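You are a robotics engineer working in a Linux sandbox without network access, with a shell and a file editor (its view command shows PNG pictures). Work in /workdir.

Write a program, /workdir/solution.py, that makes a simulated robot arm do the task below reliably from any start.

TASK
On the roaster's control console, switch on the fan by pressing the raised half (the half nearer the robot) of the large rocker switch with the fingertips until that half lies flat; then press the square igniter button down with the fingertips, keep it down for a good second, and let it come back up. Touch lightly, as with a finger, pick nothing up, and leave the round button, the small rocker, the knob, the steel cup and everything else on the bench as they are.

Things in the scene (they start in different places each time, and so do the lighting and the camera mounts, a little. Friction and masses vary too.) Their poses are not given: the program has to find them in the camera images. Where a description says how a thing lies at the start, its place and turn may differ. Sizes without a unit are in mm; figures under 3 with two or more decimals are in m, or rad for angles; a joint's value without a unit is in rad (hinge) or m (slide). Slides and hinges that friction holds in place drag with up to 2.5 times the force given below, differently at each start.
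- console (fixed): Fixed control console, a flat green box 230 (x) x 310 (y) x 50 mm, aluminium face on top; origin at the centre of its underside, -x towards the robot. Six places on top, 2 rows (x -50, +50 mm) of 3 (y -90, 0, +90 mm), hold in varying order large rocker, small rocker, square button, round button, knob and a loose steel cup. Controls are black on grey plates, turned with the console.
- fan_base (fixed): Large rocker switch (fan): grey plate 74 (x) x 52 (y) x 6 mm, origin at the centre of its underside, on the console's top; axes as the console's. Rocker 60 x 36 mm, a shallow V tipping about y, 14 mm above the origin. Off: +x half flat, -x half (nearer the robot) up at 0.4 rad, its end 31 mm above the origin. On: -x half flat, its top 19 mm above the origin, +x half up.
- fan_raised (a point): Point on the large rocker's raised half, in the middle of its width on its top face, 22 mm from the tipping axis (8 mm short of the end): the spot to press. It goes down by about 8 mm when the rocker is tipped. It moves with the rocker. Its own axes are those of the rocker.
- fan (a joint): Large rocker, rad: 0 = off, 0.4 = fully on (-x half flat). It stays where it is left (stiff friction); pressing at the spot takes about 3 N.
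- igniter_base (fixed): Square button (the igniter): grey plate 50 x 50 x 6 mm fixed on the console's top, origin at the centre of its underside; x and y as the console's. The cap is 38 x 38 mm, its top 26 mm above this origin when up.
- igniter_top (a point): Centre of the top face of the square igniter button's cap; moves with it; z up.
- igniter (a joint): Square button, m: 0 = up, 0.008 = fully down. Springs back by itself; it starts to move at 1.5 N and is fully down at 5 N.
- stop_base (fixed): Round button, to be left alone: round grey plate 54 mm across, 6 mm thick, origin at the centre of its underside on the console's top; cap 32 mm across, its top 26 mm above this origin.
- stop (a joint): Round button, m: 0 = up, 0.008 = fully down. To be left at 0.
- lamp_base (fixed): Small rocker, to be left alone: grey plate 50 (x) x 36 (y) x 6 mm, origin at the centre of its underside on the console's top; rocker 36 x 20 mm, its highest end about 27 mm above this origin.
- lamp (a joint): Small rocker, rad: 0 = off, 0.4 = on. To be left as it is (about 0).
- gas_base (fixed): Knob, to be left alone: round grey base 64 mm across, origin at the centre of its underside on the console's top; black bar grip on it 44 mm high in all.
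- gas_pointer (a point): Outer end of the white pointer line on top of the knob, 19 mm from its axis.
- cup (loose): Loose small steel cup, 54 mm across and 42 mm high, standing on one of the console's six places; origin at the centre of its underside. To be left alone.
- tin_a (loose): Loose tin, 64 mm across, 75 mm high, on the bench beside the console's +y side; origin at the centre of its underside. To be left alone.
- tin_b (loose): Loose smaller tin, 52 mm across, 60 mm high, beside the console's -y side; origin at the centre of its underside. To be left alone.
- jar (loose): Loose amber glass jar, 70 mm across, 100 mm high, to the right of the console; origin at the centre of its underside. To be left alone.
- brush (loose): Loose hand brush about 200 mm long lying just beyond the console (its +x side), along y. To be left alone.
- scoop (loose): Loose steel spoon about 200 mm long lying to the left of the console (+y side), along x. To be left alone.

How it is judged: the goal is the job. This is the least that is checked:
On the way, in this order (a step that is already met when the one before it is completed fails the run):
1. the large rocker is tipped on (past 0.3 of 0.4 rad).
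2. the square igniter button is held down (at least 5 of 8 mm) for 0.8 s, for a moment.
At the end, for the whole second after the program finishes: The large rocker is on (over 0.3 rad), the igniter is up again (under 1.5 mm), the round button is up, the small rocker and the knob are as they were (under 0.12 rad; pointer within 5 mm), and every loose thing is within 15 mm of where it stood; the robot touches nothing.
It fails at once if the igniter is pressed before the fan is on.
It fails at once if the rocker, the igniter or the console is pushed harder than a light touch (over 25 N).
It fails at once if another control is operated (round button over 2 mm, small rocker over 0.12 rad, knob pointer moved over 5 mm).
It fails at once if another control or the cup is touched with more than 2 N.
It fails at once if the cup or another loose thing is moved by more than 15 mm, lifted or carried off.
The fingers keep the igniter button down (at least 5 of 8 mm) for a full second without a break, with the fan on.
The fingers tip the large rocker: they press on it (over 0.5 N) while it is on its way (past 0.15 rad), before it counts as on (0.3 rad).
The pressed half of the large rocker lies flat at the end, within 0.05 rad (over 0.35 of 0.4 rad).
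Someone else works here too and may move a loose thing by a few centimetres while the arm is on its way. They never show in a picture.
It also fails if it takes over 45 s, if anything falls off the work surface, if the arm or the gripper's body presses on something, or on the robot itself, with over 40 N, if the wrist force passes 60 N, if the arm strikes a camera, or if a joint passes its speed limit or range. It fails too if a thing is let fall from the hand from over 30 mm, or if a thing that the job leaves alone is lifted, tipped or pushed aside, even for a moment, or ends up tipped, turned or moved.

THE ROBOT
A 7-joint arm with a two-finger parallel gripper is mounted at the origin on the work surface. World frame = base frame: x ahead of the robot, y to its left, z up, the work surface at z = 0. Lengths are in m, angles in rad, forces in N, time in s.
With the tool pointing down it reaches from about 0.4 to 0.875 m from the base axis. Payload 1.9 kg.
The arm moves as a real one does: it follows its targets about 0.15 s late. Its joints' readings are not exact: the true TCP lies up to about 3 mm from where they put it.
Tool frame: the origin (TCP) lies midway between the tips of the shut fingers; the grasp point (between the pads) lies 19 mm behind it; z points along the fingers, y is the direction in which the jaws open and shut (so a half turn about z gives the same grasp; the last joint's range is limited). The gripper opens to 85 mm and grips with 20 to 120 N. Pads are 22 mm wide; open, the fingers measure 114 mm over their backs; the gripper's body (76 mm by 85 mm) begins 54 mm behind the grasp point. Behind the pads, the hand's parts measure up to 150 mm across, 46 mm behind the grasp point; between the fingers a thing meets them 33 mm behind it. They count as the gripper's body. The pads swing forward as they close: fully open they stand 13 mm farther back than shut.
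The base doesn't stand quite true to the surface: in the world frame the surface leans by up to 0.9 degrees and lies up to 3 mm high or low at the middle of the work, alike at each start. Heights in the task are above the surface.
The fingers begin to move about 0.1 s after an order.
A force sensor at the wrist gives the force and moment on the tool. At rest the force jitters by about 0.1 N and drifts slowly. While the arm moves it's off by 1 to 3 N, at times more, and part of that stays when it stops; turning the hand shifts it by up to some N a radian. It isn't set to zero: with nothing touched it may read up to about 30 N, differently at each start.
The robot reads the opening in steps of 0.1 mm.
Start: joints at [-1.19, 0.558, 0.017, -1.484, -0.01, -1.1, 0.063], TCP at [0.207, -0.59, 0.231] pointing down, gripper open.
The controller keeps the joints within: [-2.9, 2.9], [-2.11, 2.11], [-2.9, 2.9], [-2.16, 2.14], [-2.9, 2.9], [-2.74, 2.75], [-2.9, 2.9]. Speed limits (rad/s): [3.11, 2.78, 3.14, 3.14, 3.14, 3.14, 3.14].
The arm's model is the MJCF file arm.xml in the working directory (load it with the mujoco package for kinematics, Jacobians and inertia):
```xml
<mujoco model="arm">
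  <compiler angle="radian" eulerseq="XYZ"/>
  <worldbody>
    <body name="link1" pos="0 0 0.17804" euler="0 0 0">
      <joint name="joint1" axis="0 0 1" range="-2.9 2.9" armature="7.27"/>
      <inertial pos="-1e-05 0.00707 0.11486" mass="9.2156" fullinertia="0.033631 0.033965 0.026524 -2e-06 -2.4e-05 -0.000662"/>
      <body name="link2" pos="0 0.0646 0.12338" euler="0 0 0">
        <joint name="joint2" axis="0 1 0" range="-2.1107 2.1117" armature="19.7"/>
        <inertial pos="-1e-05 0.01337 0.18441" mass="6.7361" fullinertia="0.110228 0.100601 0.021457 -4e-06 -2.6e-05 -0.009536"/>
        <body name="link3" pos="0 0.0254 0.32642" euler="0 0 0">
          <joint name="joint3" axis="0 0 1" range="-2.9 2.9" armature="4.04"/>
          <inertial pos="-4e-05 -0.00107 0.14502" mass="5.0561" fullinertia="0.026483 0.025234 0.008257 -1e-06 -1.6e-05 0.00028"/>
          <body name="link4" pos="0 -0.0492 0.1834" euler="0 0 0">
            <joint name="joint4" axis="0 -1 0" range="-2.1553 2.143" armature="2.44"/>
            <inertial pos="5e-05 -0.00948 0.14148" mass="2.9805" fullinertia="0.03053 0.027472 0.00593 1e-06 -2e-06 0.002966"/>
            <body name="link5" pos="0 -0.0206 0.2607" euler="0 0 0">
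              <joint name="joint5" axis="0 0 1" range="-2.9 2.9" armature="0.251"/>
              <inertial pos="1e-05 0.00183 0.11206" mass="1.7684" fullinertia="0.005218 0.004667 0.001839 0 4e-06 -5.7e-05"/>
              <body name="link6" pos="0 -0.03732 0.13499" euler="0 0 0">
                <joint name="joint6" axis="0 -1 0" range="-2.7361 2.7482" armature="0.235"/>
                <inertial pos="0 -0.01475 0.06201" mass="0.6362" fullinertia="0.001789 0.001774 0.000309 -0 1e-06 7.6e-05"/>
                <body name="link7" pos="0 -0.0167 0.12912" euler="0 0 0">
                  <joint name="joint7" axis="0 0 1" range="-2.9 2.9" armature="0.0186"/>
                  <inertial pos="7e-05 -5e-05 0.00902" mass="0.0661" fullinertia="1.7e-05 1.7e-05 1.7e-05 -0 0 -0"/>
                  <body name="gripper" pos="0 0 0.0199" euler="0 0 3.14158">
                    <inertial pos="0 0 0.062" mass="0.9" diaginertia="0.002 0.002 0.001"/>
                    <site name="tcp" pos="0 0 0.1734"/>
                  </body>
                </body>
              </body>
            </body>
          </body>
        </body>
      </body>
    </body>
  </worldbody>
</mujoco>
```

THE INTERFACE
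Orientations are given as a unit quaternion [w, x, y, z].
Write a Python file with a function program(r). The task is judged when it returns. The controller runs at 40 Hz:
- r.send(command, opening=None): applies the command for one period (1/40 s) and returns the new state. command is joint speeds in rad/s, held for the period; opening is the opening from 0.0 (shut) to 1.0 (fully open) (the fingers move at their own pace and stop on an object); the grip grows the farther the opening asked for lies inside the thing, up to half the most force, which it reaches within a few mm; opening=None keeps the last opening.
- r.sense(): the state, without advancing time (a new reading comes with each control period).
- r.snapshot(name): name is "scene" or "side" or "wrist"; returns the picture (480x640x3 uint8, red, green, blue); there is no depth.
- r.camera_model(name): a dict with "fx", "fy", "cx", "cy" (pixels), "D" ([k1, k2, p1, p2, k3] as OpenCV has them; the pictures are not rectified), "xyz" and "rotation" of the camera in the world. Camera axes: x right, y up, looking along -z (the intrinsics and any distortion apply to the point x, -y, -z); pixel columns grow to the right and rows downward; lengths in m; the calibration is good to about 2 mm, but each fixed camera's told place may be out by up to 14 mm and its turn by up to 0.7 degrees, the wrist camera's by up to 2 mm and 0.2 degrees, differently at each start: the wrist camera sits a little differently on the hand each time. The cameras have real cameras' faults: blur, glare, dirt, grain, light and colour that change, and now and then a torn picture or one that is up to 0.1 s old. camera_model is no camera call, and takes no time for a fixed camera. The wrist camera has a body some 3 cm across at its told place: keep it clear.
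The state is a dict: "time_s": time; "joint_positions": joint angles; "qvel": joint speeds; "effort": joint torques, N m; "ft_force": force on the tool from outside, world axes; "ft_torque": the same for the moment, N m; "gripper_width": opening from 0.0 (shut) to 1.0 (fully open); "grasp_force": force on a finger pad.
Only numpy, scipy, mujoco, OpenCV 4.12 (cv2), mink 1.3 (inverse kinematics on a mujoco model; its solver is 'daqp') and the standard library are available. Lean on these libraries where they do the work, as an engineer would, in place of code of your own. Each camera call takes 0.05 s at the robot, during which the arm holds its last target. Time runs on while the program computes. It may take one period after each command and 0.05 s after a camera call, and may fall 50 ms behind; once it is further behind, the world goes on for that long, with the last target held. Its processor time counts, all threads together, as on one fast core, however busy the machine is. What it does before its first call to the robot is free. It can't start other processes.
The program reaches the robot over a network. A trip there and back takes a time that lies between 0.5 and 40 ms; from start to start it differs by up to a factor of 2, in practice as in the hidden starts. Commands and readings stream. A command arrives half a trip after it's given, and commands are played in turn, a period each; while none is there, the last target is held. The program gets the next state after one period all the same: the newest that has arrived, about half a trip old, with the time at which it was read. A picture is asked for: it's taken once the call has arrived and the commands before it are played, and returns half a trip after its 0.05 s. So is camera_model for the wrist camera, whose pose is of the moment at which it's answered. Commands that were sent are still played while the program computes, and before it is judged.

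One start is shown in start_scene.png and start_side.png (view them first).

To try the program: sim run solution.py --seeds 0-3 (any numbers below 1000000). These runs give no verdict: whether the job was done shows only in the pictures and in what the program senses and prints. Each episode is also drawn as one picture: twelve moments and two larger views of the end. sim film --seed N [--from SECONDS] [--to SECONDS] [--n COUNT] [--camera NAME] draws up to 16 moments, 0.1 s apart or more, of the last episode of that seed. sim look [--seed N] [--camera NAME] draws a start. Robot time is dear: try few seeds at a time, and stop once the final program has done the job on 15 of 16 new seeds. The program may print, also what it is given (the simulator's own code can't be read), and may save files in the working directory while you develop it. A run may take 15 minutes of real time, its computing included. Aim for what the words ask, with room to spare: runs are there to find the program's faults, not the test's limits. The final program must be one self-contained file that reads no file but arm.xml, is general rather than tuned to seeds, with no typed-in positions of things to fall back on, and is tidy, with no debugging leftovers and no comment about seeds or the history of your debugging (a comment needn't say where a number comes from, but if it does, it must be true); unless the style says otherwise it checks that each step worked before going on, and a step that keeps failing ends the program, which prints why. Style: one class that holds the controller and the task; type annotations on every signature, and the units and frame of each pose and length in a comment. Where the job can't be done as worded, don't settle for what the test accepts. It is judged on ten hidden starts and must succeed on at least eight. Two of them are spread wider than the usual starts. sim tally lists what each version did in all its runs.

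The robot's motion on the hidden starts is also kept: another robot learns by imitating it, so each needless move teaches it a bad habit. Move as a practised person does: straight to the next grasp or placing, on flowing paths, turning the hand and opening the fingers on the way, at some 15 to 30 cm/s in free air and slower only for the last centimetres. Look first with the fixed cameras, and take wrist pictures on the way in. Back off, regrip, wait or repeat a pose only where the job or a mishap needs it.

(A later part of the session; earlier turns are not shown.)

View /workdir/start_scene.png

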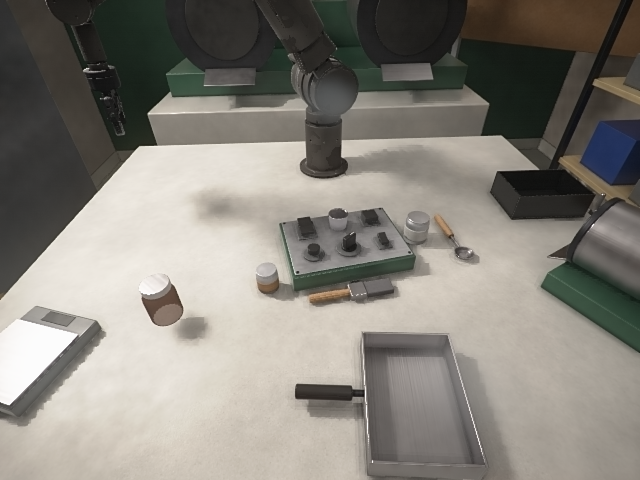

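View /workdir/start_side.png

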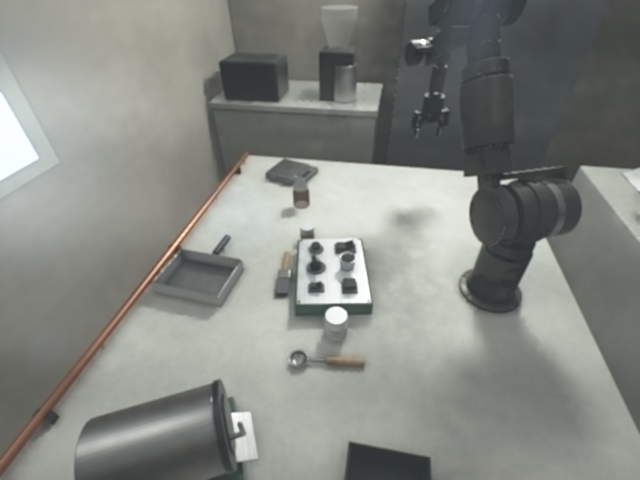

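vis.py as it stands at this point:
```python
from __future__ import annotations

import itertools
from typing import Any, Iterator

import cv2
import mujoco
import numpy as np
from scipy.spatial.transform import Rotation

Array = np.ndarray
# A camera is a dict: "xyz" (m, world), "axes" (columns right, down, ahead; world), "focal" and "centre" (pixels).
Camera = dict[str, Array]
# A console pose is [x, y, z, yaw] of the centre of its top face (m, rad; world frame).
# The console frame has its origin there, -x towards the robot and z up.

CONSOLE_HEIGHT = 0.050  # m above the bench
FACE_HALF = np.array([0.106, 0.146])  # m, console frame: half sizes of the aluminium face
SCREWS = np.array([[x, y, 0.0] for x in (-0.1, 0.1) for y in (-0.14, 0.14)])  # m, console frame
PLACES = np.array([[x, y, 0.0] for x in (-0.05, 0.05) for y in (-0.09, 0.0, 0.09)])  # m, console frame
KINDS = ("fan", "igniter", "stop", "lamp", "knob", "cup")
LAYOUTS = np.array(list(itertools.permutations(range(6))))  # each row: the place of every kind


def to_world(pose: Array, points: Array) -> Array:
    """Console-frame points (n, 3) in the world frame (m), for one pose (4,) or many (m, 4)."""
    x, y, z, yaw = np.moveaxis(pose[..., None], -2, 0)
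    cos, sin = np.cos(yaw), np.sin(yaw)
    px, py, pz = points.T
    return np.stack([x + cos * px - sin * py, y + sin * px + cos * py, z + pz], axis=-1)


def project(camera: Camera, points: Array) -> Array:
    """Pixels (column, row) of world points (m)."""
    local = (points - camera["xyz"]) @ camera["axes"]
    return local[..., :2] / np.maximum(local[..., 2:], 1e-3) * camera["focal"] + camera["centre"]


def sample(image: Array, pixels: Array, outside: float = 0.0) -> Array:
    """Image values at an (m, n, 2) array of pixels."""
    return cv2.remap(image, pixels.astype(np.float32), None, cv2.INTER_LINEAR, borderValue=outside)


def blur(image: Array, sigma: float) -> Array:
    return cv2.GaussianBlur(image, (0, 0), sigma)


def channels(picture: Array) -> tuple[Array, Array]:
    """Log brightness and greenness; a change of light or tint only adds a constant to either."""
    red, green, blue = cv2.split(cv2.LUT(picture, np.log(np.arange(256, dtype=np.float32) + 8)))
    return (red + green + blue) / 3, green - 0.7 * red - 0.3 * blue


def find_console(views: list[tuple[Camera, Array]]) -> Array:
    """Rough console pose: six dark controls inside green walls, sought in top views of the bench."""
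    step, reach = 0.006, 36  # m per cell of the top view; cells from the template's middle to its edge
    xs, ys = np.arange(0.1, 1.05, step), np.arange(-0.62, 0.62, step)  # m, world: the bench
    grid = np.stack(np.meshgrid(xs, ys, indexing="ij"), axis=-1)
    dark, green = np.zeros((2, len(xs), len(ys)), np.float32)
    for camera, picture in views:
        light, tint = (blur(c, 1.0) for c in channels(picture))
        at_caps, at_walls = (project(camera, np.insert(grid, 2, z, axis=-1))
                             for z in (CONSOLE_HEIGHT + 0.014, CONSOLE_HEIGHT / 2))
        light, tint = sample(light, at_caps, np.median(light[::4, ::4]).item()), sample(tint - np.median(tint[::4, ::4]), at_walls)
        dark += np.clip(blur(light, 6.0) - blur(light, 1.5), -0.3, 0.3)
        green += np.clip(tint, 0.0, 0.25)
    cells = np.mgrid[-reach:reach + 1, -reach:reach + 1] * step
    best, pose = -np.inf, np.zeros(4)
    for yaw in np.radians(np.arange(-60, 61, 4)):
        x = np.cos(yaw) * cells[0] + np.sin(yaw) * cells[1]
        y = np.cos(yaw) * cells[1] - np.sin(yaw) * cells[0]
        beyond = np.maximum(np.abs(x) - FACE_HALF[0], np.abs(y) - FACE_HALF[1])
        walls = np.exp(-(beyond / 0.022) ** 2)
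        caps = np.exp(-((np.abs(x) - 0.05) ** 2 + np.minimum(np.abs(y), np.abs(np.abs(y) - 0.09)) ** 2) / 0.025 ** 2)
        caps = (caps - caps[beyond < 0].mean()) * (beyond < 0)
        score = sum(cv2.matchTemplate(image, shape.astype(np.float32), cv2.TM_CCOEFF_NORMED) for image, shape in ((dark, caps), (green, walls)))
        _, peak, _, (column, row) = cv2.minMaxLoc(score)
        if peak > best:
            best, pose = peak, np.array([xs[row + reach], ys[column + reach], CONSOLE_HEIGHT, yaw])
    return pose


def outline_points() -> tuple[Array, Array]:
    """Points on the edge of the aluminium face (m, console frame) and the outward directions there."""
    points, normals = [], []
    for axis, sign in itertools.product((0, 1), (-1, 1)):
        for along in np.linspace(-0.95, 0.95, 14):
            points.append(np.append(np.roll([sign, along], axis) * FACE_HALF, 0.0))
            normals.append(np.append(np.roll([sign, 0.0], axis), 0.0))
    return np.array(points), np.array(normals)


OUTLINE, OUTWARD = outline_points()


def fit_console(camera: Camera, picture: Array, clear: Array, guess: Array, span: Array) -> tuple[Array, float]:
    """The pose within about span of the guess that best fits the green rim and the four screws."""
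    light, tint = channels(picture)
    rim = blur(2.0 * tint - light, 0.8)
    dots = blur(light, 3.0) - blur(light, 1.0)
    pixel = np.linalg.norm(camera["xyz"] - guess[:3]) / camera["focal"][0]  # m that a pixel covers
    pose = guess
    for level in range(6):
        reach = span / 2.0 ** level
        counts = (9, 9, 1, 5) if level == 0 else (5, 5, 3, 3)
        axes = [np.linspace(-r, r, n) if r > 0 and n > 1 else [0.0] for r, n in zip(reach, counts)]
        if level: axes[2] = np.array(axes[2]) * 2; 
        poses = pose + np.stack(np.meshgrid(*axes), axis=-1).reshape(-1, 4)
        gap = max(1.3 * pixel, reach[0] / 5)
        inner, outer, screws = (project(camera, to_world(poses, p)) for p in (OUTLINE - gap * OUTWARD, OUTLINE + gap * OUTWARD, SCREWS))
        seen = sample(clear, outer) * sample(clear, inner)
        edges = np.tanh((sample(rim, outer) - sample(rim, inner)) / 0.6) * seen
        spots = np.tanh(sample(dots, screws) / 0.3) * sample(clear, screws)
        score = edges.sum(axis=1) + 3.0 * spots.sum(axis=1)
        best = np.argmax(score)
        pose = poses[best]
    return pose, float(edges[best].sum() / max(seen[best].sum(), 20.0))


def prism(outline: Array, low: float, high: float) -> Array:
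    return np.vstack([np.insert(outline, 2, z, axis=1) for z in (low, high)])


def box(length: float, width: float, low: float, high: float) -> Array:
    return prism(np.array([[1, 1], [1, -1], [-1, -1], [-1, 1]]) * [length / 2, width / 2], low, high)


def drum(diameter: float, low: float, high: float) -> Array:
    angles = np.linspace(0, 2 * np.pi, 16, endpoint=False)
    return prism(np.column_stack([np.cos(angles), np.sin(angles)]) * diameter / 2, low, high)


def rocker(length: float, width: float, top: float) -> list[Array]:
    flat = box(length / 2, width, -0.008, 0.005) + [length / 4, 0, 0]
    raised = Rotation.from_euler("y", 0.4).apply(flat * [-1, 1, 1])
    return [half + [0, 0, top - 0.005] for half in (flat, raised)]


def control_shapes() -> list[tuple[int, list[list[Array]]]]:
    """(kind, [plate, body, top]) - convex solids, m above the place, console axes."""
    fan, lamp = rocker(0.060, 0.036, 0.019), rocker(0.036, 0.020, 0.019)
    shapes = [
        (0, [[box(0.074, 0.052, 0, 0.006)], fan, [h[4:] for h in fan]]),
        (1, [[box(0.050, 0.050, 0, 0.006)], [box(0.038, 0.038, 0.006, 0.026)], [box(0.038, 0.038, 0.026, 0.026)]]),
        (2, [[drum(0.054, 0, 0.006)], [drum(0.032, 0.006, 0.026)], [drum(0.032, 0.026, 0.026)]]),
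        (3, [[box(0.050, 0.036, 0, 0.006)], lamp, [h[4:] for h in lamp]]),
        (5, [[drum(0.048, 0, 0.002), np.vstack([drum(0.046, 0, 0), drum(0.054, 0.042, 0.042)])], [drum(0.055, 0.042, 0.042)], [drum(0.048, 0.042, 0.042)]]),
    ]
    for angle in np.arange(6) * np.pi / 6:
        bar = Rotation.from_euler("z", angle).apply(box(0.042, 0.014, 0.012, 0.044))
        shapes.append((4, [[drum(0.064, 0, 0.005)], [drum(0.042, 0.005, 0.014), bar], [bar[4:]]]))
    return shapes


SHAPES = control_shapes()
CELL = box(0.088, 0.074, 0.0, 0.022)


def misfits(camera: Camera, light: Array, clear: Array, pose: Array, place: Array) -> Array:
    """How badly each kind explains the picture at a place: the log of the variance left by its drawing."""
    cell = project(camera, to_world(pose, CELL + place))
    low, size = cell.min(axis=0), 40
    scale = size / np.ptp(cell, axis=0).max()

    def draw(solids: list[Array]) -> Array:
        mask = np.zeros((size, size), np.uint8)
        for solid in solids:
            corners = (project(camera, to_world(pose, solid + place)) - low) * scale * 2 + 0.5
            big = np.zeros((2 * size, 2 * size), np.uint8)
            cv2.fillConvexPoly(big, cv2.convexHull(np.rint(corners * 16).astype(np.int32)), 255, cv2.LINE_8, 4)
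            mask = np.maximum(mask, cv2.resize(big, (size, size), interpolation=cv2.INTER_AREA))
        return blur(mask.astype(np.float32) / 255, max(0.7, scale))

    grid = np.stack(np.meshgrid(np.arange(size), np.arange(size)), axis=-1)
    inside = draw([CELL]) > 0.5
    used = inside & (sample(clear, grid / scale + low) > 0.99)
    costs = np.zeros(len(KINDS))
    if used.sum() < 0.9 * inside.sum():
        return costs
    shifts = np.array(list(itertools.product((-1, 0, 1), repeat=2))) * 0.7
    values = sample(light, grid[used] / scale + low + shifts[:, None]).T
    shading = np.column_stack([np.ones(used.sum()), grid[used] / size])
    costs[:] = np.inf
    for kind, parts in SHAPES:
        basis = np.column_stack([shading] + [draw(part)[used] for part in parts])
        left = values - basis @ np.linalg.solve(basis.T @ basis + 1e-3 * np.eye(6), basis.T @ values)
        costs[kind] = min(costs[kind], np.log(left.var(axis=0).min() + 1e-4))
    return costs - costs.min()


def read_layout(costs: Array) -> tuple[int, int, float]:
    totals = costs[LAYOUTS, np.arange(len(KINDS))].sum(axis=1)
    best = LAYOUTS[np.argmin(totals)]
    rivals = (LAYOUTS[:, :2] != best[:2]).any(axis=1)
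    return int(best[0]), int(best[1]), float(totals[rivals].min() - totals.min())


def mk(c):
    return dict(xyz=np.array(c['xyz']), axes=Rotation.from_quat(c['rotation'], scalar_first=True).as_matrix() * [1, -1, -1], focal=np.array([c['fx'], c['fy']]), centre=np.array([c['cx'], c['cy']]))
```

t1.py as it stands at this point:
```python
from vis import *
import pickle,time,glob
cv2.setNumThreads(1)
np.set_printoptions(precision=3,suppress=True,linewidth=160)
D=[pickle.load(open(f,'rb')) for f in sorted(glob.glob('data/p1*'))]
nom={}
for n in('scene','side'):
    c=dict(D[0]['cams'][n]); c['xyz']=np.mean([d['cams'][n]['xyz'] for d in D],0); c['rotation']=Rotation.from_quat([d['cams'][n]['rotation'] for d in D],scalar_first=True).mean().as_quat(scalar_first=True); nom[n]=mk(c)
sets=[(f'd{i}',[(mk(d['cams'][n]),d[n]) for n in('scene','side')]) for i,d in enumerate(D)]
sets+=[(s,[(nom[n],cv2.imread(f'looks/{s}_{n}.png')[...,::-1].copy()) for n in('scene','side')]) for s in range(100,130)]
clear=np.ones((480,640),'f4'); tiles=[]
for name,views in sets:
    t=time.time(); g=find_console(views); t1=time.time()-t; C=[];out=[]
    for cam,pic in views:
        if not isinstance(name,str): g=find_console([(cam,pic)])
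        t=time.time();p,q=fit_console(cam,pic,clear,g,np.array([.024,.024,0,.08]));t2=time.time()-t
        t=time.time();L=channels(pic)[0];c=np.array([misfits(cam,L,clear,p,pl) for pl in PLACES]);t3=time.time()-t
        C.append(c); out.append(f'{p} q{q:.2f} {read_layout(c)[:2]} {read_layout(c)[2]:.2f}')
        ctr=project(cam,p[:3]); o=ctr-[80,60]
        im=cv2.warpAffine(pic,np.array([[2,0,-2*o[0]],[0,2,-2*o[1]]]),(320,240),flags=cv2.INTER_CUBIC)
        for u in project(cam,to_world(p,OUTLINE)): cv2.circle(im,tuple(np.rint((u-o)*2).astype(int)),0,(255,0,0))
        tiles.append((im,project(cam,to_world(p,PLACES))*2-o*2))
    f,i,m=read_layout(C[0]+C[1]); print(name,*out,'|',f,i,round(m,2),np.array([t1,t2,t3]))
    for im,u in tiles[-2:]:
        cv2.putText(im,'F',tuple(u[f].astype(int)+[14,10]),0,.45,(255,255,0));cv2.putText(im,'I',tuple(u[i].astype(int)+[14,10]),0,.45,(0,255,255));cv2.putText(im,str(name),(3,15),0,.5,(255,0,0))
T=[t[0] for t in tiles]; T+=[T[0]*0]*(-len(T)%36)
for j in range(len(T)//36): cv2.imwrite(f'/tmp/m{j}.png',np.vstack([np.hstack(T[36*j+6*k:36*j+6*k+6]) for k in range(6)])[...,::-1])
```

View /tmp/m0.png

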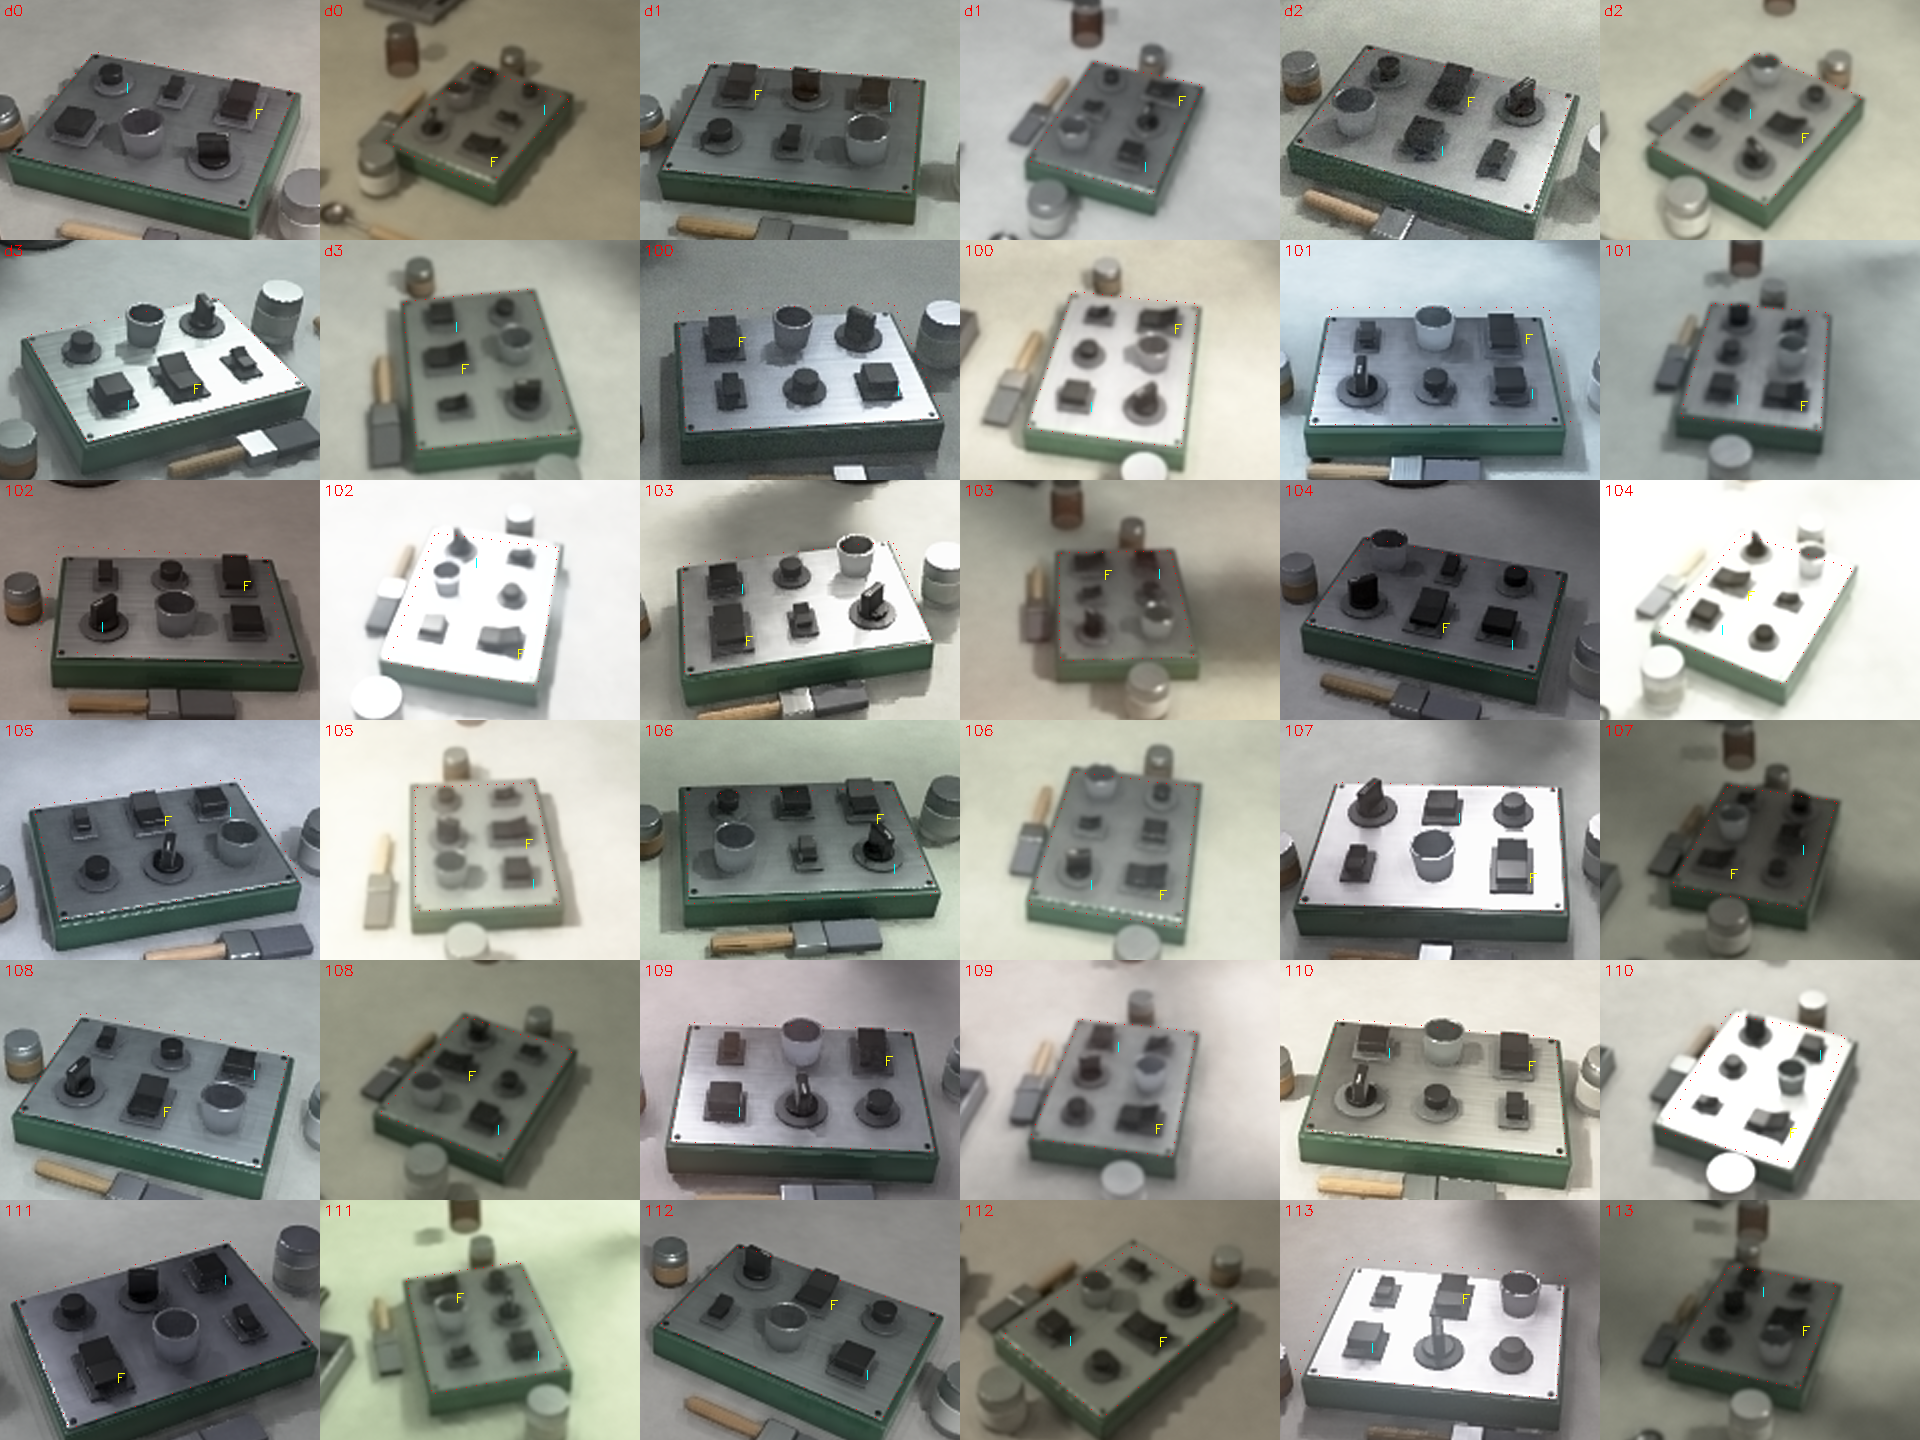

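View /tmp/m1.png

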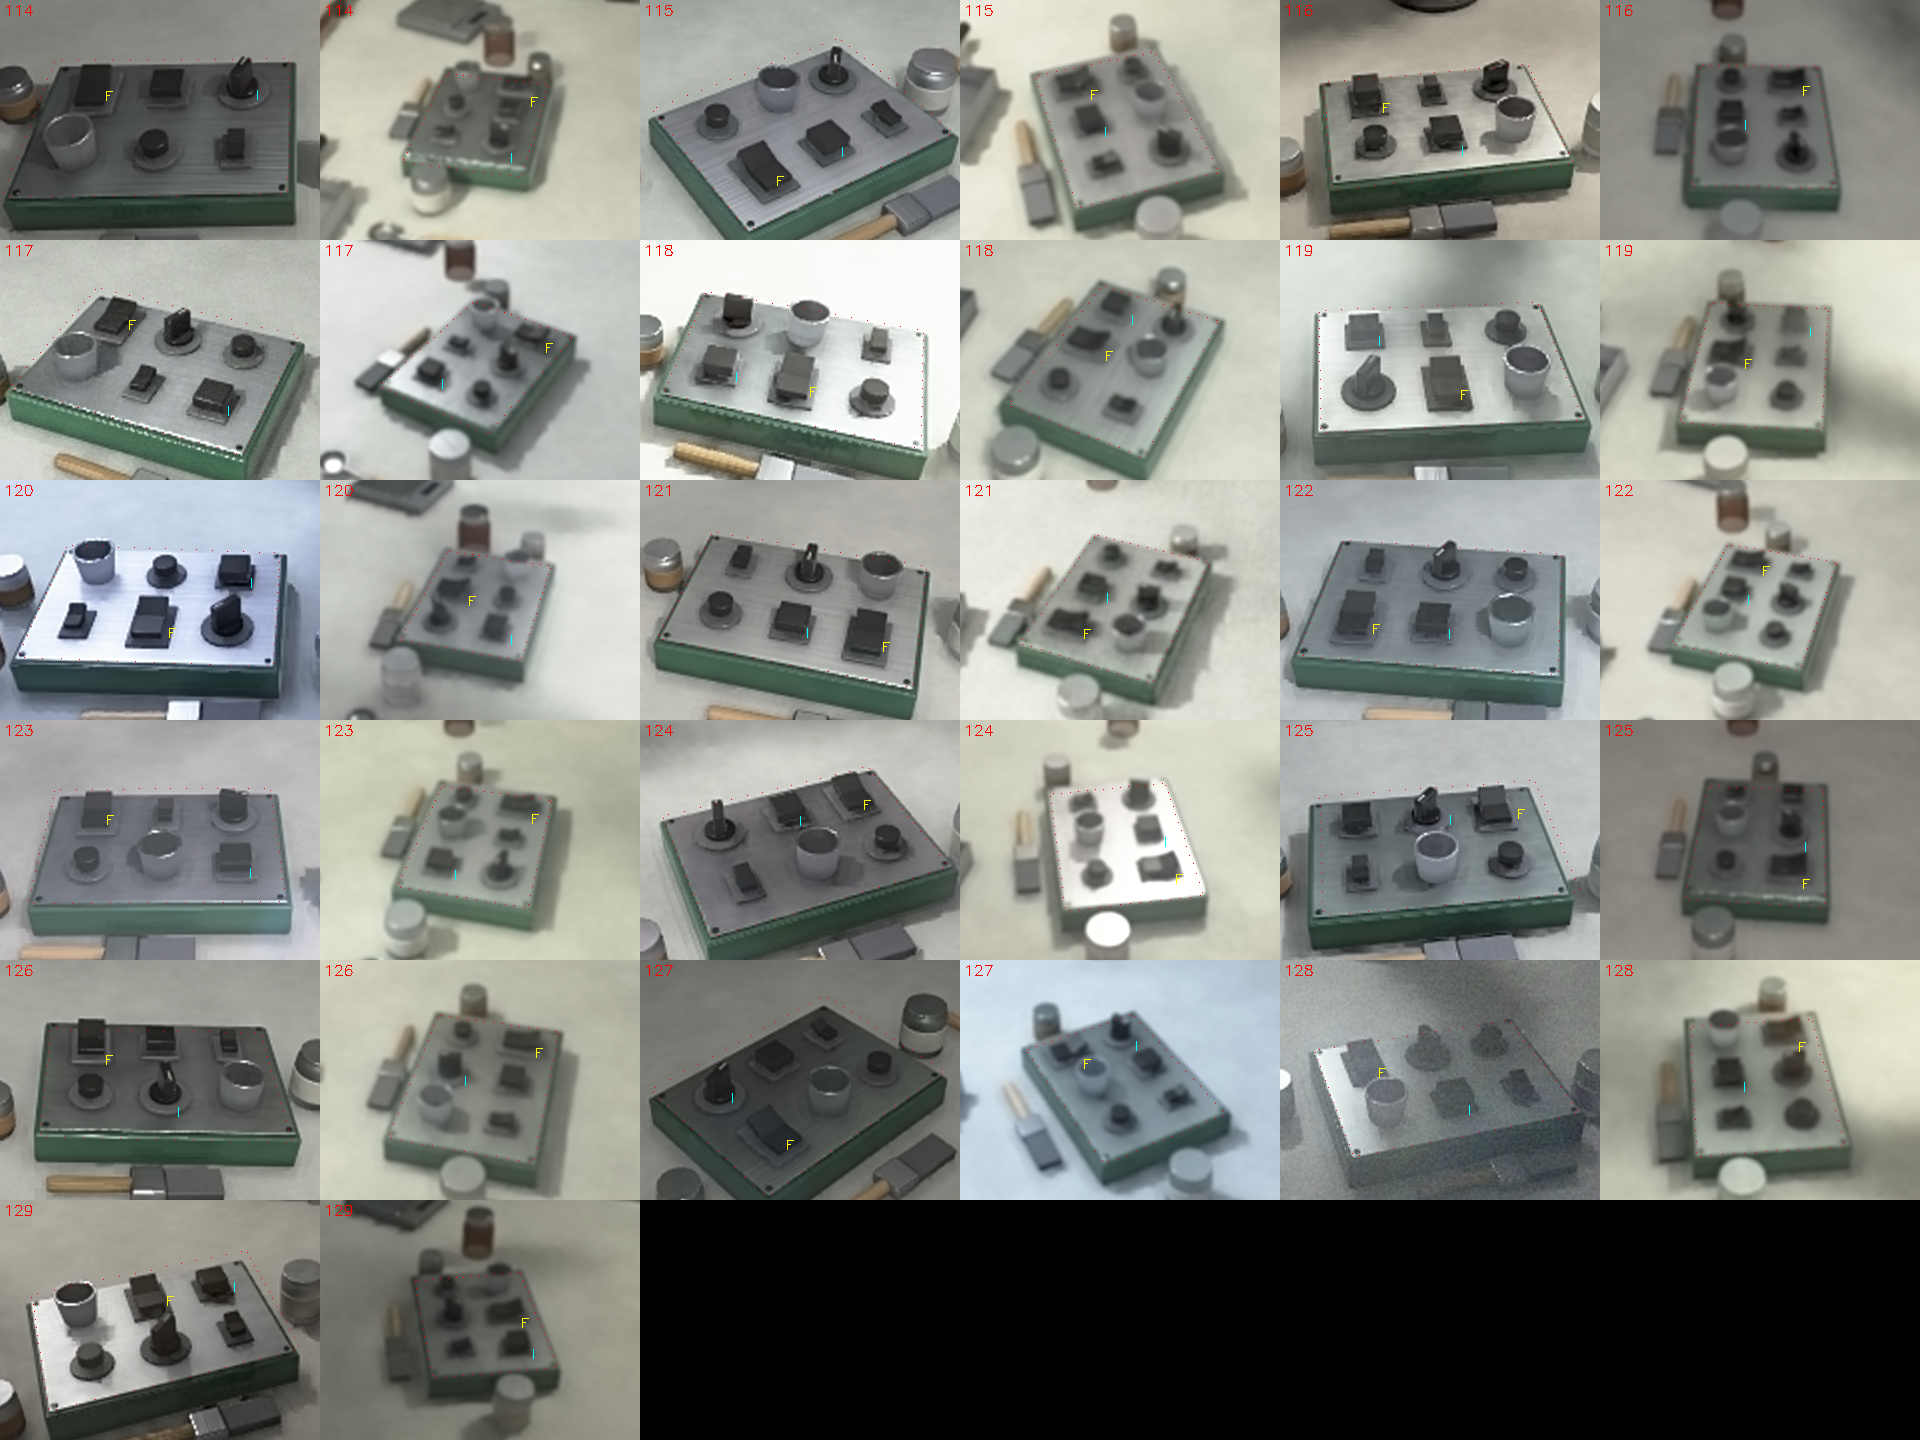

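```bash
cd /workdir; python - <<'E'
s=open('vis.py').read()
a=s.index('def outline_points'); b=s.index('def prism')
s=s[:a]+'''def paint_edges(eye: Array) -> tuple[Array, Array]:
    """Points on the borders of the green paint as seen from eye, and the directions into the paint (console frame, m)."""
    points, inwards = [], []
    for axis, sign in itertools.product((0, 1), (-1, 1)):
        line = np.zeros((14, 3))
        line[:, axis], line[:, 1 - axis] = sign, np.linspace(-0.95, 0.95, 14)
        out = sign * np.eye(3)[axis]
        wall_shows = eye @ out > WALL_HALF[axis]
        points += [line * FACE_HALF, line * WALL_HALF - [0, 0, CONSOLE_HEIGHT] if wall_shows else line * RIM_HALF]
        inwards += [out, -out]
    return np.vstack(points), np.repeat(inwards, 14, axis=0)


def fit_console(camera: Camera, picture: Array, clear: Array, guess: Array, span: Array) -> tuple[Array, float]:
    """The pose within about span of the guess that best fits the green paint and the four screws."""
    light, tint = channels(picture)
    paint = blur(2.0 * tint - light, 0.7)
    dots = blur(light, 3.0) - blur(light, 1.0)
    ray = camera["xyz"] - guess[:3]
    pixel = np.linalg.norm(ray) / camera["focal"][0]  # m that a pixel covers
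    points, inwards = paint_edges(Rotation.from_euler("z", -guess[3]).apply(ray))
    moves = np.eye(4)
    moves[2, :3] = ray / np.linalg.norm(ray)
    pose = guess
    for level in range(6):
        reach = span * 0.5 ** level
        counts = (9, 9, 3, 3) if level == 0 else (5, 5, 3, 3)
        axes = [np.linspace(-r, r, n) for r, n in zip(reach, counts)]
        poses = pose + np.stack(np.meshgrid(*axes), axis=-1).reshape(-1, 4) @ moves
        gap = max(1.3 * pixel, reach[0] / 5)
        bare, green, screws = (project(camera, to_world(poses, p)) for p in (points - gap * inwards, points + gap * inwards, SCREWS))
        seen = sample(clear, green) * sample(clear, bare)
        edges = np.tanh(np.maximum(sample(paint, green) - sample(paint, bare), 0) / 0.6) * seen
        spots = np.tanh(np.maximum(sample(dots, screws), 0) / 0.3) * sample(clear, screws)
        best = np.argmax(edges.sum(axis=1) + 4.0 * spots.sum(axis=1))
        pose = poses[best]
    return pose, float(edges[best].sum() / max(seen[best].sum(), 40.0))


'''+s[b:]
s=s.replace("FACE_HALF = np.array([0.106, 0.146])","RIM_HALF = np.array([0.111, 0.151, 0])\nWALL_HALF = np.array([0.115, 0.155, 0])\nFACE_HALF = np.array([0.106, 0.146, 0])")
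open('vis.py','w').write(s)
E
cat > common.py <<'E'
from vis import *
import pickle,time,glob
cv2.setNumThreads(1)
np.set_printoptions(precision=3,suppress=True,linewidth=180)
LAB="SLFICK FKISLC SFKCIL SCKIFL FCKLSI LCFKSI LSFKCI ISCFLK CLSKFI LFISKC SIFCLK KISLCF LSIKFC LCFIKS ICFKSL SKIFCL KFSLCI LFCIKS FIKCSL SCKFIL FLKSIC FKSCLI KCLIFS ILSKFC CSILFK LKCSIF LKSFIC FLKSCI KIFLCS IKFLCS FILSKC KILFCS FKSCIL CFISKL".split()
D=[pickle.load(open(f,'rb')) for f in sorted(glob.glob('data/p1*'))]
nom={}
for n in('scene','side'):
    c=dict(D[0]['cams'][n]); c['xyz']=np.mean([d['cams'][n]['xyz'] for d in D],0); c['rotation']=Rotation.from_quat([d['cams'][n]['rotation'] for d in D],scalar_first=True).mean().as_quat(scalar_first=True); nom[n]=mk(c)
sets=[(f'd{i}',[(mk(d['cams'][n]),d[n]) for n in('scene','side')]) for i,d in enumerate(D)]
sets+=[(s,[(nom[n],cv2.imread(f'looks/{s}_{n}.png')[...,::-1].copy()) for n in('scene','side')]) for s in range(100,130)]
clear=np.ones((480,640),'f4')
def margin(c,lab):
    tot=c[LAYOUTS,np.arange(6)].sum(1); ok=(LAYOUTS[:,0]==lab.index('F'))&(LAYOUTS[:,1]==lab.index('I'))
    return tot[~ok].min()-tot[ok].min()
E
cat > t1.py <<'E'
from common import *
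tiles=[];fits=[]
for (name,views),lab in zip(sets,LAB):
    g=find_console(views); C=[];out=[]
    for cam,pic in views:
        if not isinstance(name,str): g=find_console([(cam,pic)])
        t=time.time();p,q=fit_console(cam,pic,clear,g,np.array([.024,.024,.02,.06]));t2=time.time()-t
        L=channels(pic)[0];c=np.array([misfits(cam,L,clear,p,pl) for pl in PLACES]); fits.append((cam,L,p,lab))
        C.append(c); out.append(f'{p} q{q:.2f} m{margin(c,lab):5.2f}')
        ctr=project(cam,p[:3]); o=ctr-[80,60]
        im=cv2.warpAffine(pic,np.array([[2,0,-2*o[0]],[0,2,-2*o[1]]]),(320,240),flags=cv2.INTER_CUBIC)
        for u in project(cam,to_world(p,paint_edges(Rotation.from_euler("z", -p[3]).apply(cam['xyz']-p[:3]))[0])): cv2.circle(im,tuple(np.rint((u-o)*2).astype(int)),0,(255,0,0))
        tiles.append(im)
    print(name,*out,'|',round(margin(C[0]+C[1],lab),2),round(t2,3))
for i,d in enumerate(D):
    g=find_console(sets[i][1])
    for pic,s,c in d['pics']:
        cam=mk(c); v,u=np.mgrid[:480,:640]; cl=(v<268+.4*np.abs(u-305)).astype('f4')
        p,q=fit_console(cam,pic,cl,g,np.array([.024,.024,.008,.05])); L=channels(pic)[0]
        c=np.array([misfits(cam,L,cl,p,pl) for pl in PLACES]); print(i,p,round(q,2),round(margin(c,LAB[i]),2)); fits.append((cam,L,p,LAB[i]))
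pickle.dump(fits,open('/tmp/fits.pkl','wb'))
T=tiles; T+=[T[0]*0]*(-len(T)%36)
for j in range(len(T)//36): cv2.imwrite(f'/tmp/m{j}.png',np.vstack([np.hstack(T[36*j+6*k:36*j+6*k+6]) for k in range(6)])[...,::-1])
E
OMP_NUM_THREADS=1 python t1.py
```

```text
d0 [ 0.537 -0.137  0.034 -0.312] q0.43 m 0.14 [ 0.545 -0.134  0.056 -0.357] q0.32 m-0.15 | -0.01 0.028
d1 [ 0.531 -0.056  0.042 -0.145] q0.48 m-0.03 [ 0.554 -0.058  0.035 -0.16 ] q0.30 m 0.49 | 0.91 0.027
d2 [ 0.54   0.004  0.061 -0.38 ] q0.46 m 0.52 [ 0.543  0.003  0.032 -0.395] q0.37 m 1.13 | 1.66 0.031
d3 [0.494 0.14  0.05  0.3  ] q0.38 m 0.65 [0.482 0.138 0.042 0.298] q0.34 m 0.45 | 1.1 0.032
100 [0.551 0.1   0.031 0.049] q0.40 m 0.68 [0.533 0.126 0.045 0.038] q0.31 m 1.63 | 2.31 0.029
101 [ 0.537 -0.034  0.024 -0.007] q0.41 m-0.32 [ 0.516 -0.014  0.049  0.054] q0.33 m 0.59 | 0.63 0.031
102 [ 0.489  0.081  0.028 -0.043] q0.45 m 0.61 [ 0.514  0.119  0.078 -0.017] q0.24 m 0.46 | 1.56 0.029
103 [ 0.501 -0.105  0.041  0.2  ] q0.41 m 0.30 [ 0.493 -0.082  0.057  0.208] q0.22 m 0.38 | 0.47 0.03
104 [ 0.459  0.036  0.048 -0.334] q0.46 m 0.99 [ 0.468 -0.013  0.024 -0.3  ] q0.30 m-0.35 | 0.67 0.031
105 [0.507 0.039 0.024 0.204] q0.42 m 0.30 [0.512 0.033 0.065 0.249] q0.25 m 0.43 | 0.96 0.028
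106 [0.506 0.084 0.054 0.047] q0.48 m 0.09 [0.498 0.099 0.054 0.004] q0.31 m 0.67 | 0.66 0.033
107 [ 0.582 -0.07   0.048 -0.06 ] q0.50 m 0.32 [ 0.606 -0.076  0.043 -0.053] q0.31 m 0.06 | 0.44 0.029
108 [ 0.523  0.015  0.034 -0.325] q0.48 m 0.69 [ 0.516  0.008  0.068 -0.292] q0.35 m 0.33 | 1.02 0.029
109 [ 0.572  0.047  0.041 -0.072] q0.46 m 0.91 [0.588 0.034 0.038 0.029] q0.31 m 0.49 | 1.4 0.028
110 [ 0.56   0.063  0.049 -0.157] q0.43 m-0.01 [ 0.536  0.09   0.077 -0.196] q0.37 m 0.45 | 0.44 0.027
111 [ 0.597 -0.031  0.034  0.398] q0.45 m 0.23 [ 0.604 -0.019  0.04   0.447] q0.33 m-0.01 | 0.32 0.027
112 [ 0.516  0.133  0.046 -0.583] q0.46 m 0.42 [ 0.52   0.132  0.069 -0.564] q0.32 m 0.53 | 0.96 0.029
113 [ 0.553 -0.082  0.023 -0.142] q0.36 m 0.66 [ 0.545 -0.096  0.056 -0.153] q0.30 m 0.28 | 1.08 0.03
114 [ 0.617 -0.194  0.023  0.006] q0.48 m 0.30 [ 0.658 -0.213  0.037  0.007] q0.22 m 0.02 | 0.6 0.03
115 [0.572 0.112 0.023 0.513] q0.45 m 1.11 [0.553 0.096 0.064 0.509] q0.27 m 0.57 | 1.67 0.03
116 [ 0.472 -0.006  0.037  0.147] q0.41 m 0.55 [0.485 0.012 0.056 0.168] q0.26 m 0.64 | 1.19 0.027
117 [ 0.533 -0.111  0.024 -0.372] q0.39 m 0.56 [ 0.552 -0.082  0.042 -0.377] q0.34 m 0.34 | 0.91 0.029
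118 [ 0.564  0.152  0.056 -0.31 ] q0.37 m 0.02 [ 0.546  0.139  0.067 -0.249] q0.37 m 1.49 | 1.51 0.028
119 [0.581 0.048 0.056 0.051] q0.41 m 0.40 [0.58  0.036 0.059 0.121] q0.30 m 0.75 | 1.79 0.028
120 [ 0.532 -0.159  0.045 -0.066] q0.46 m 0.54 [ 0.548 -0.159  0.064 -0.068] q0.28 m 0.34 | 1.43 0.028
121 [ 0.552  0.033  0.036 -0.272] q0.47 m 1.19 [ 0.532  0.024  0.042 -0.179] q0.31 m 0.01 | 1.19 0.03
122 [ 0.566 -0.084  0.048 -0.112] q0.44 m 0.74 [ 0.558 -0.072  0.049 -0.077] q0.28 m 0.33 | 1.06 0.029
123 [ 0.53  -0.072  0.037 -0.017] q0.32 m-0.10 [ 0.522 -0.063  0.071 -0.038] q0.27 m 0.33 | 1.0 0.029
124 [ 0.557 -0.001  0.041  0.349] q0.37 m 0.52 [0.54  0.009 0.075 0.347] q0.30 m 1.08 | 1.61 0.029
125 [ 0.551 -0.007  0.038  0.091] q0.42 m-0.32 [ 0.537 -0.015  0.068  0.115] q0.27 m-0.17 | -0.49 0.032
126 [ 0.514  0.078  0.056 -0.038] q0.43 m 0.14 [ 0.517  0.07   0.053 -0.032] q0.29 m 0.20 | 0.71 0.028
127 [0.552 0.007 0.023 0.708] q0.38 m 0.26 [0.528 0.015 0.053 0.689] q0.39 m 0.17 | 0.41 0.028
128 [0.489 0.086 0.052 0.249] q0.25 m 0.37 [0.503 0.08  0.077 0.287] q0.31 m 0.68 | 1.45 0.027
129 [ 0.522 -0.188  0.027  0.347] q0.48 m 0.11 [ 0.503 -0.169  0.048  0.317] q0.27 m 0.64 | 0.86 0.03
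0 [ 0.542 -0.138  0.053 -0.319] 0.89 0.53
0 [ 0.543 -0.137  0.051 -0.321] 0.75 0.5
1 [ 0.531 -0.068  0.053 -0.143] 0.83 1.12
1 [ 0.532 -0.066  0.051 -0.151] 0.84 0.71
2 [ 0.542  0.004  0.053 -0.38 ] 0.55 0.81
2 [ 0.543  0.004  0.053 -0.378] 0.67 0.75
3 [0.477 0.141 0.054 0.292] 0.59 0.27
3 [0.48  0.14  0.053 0.303] 0.53 0.17
```

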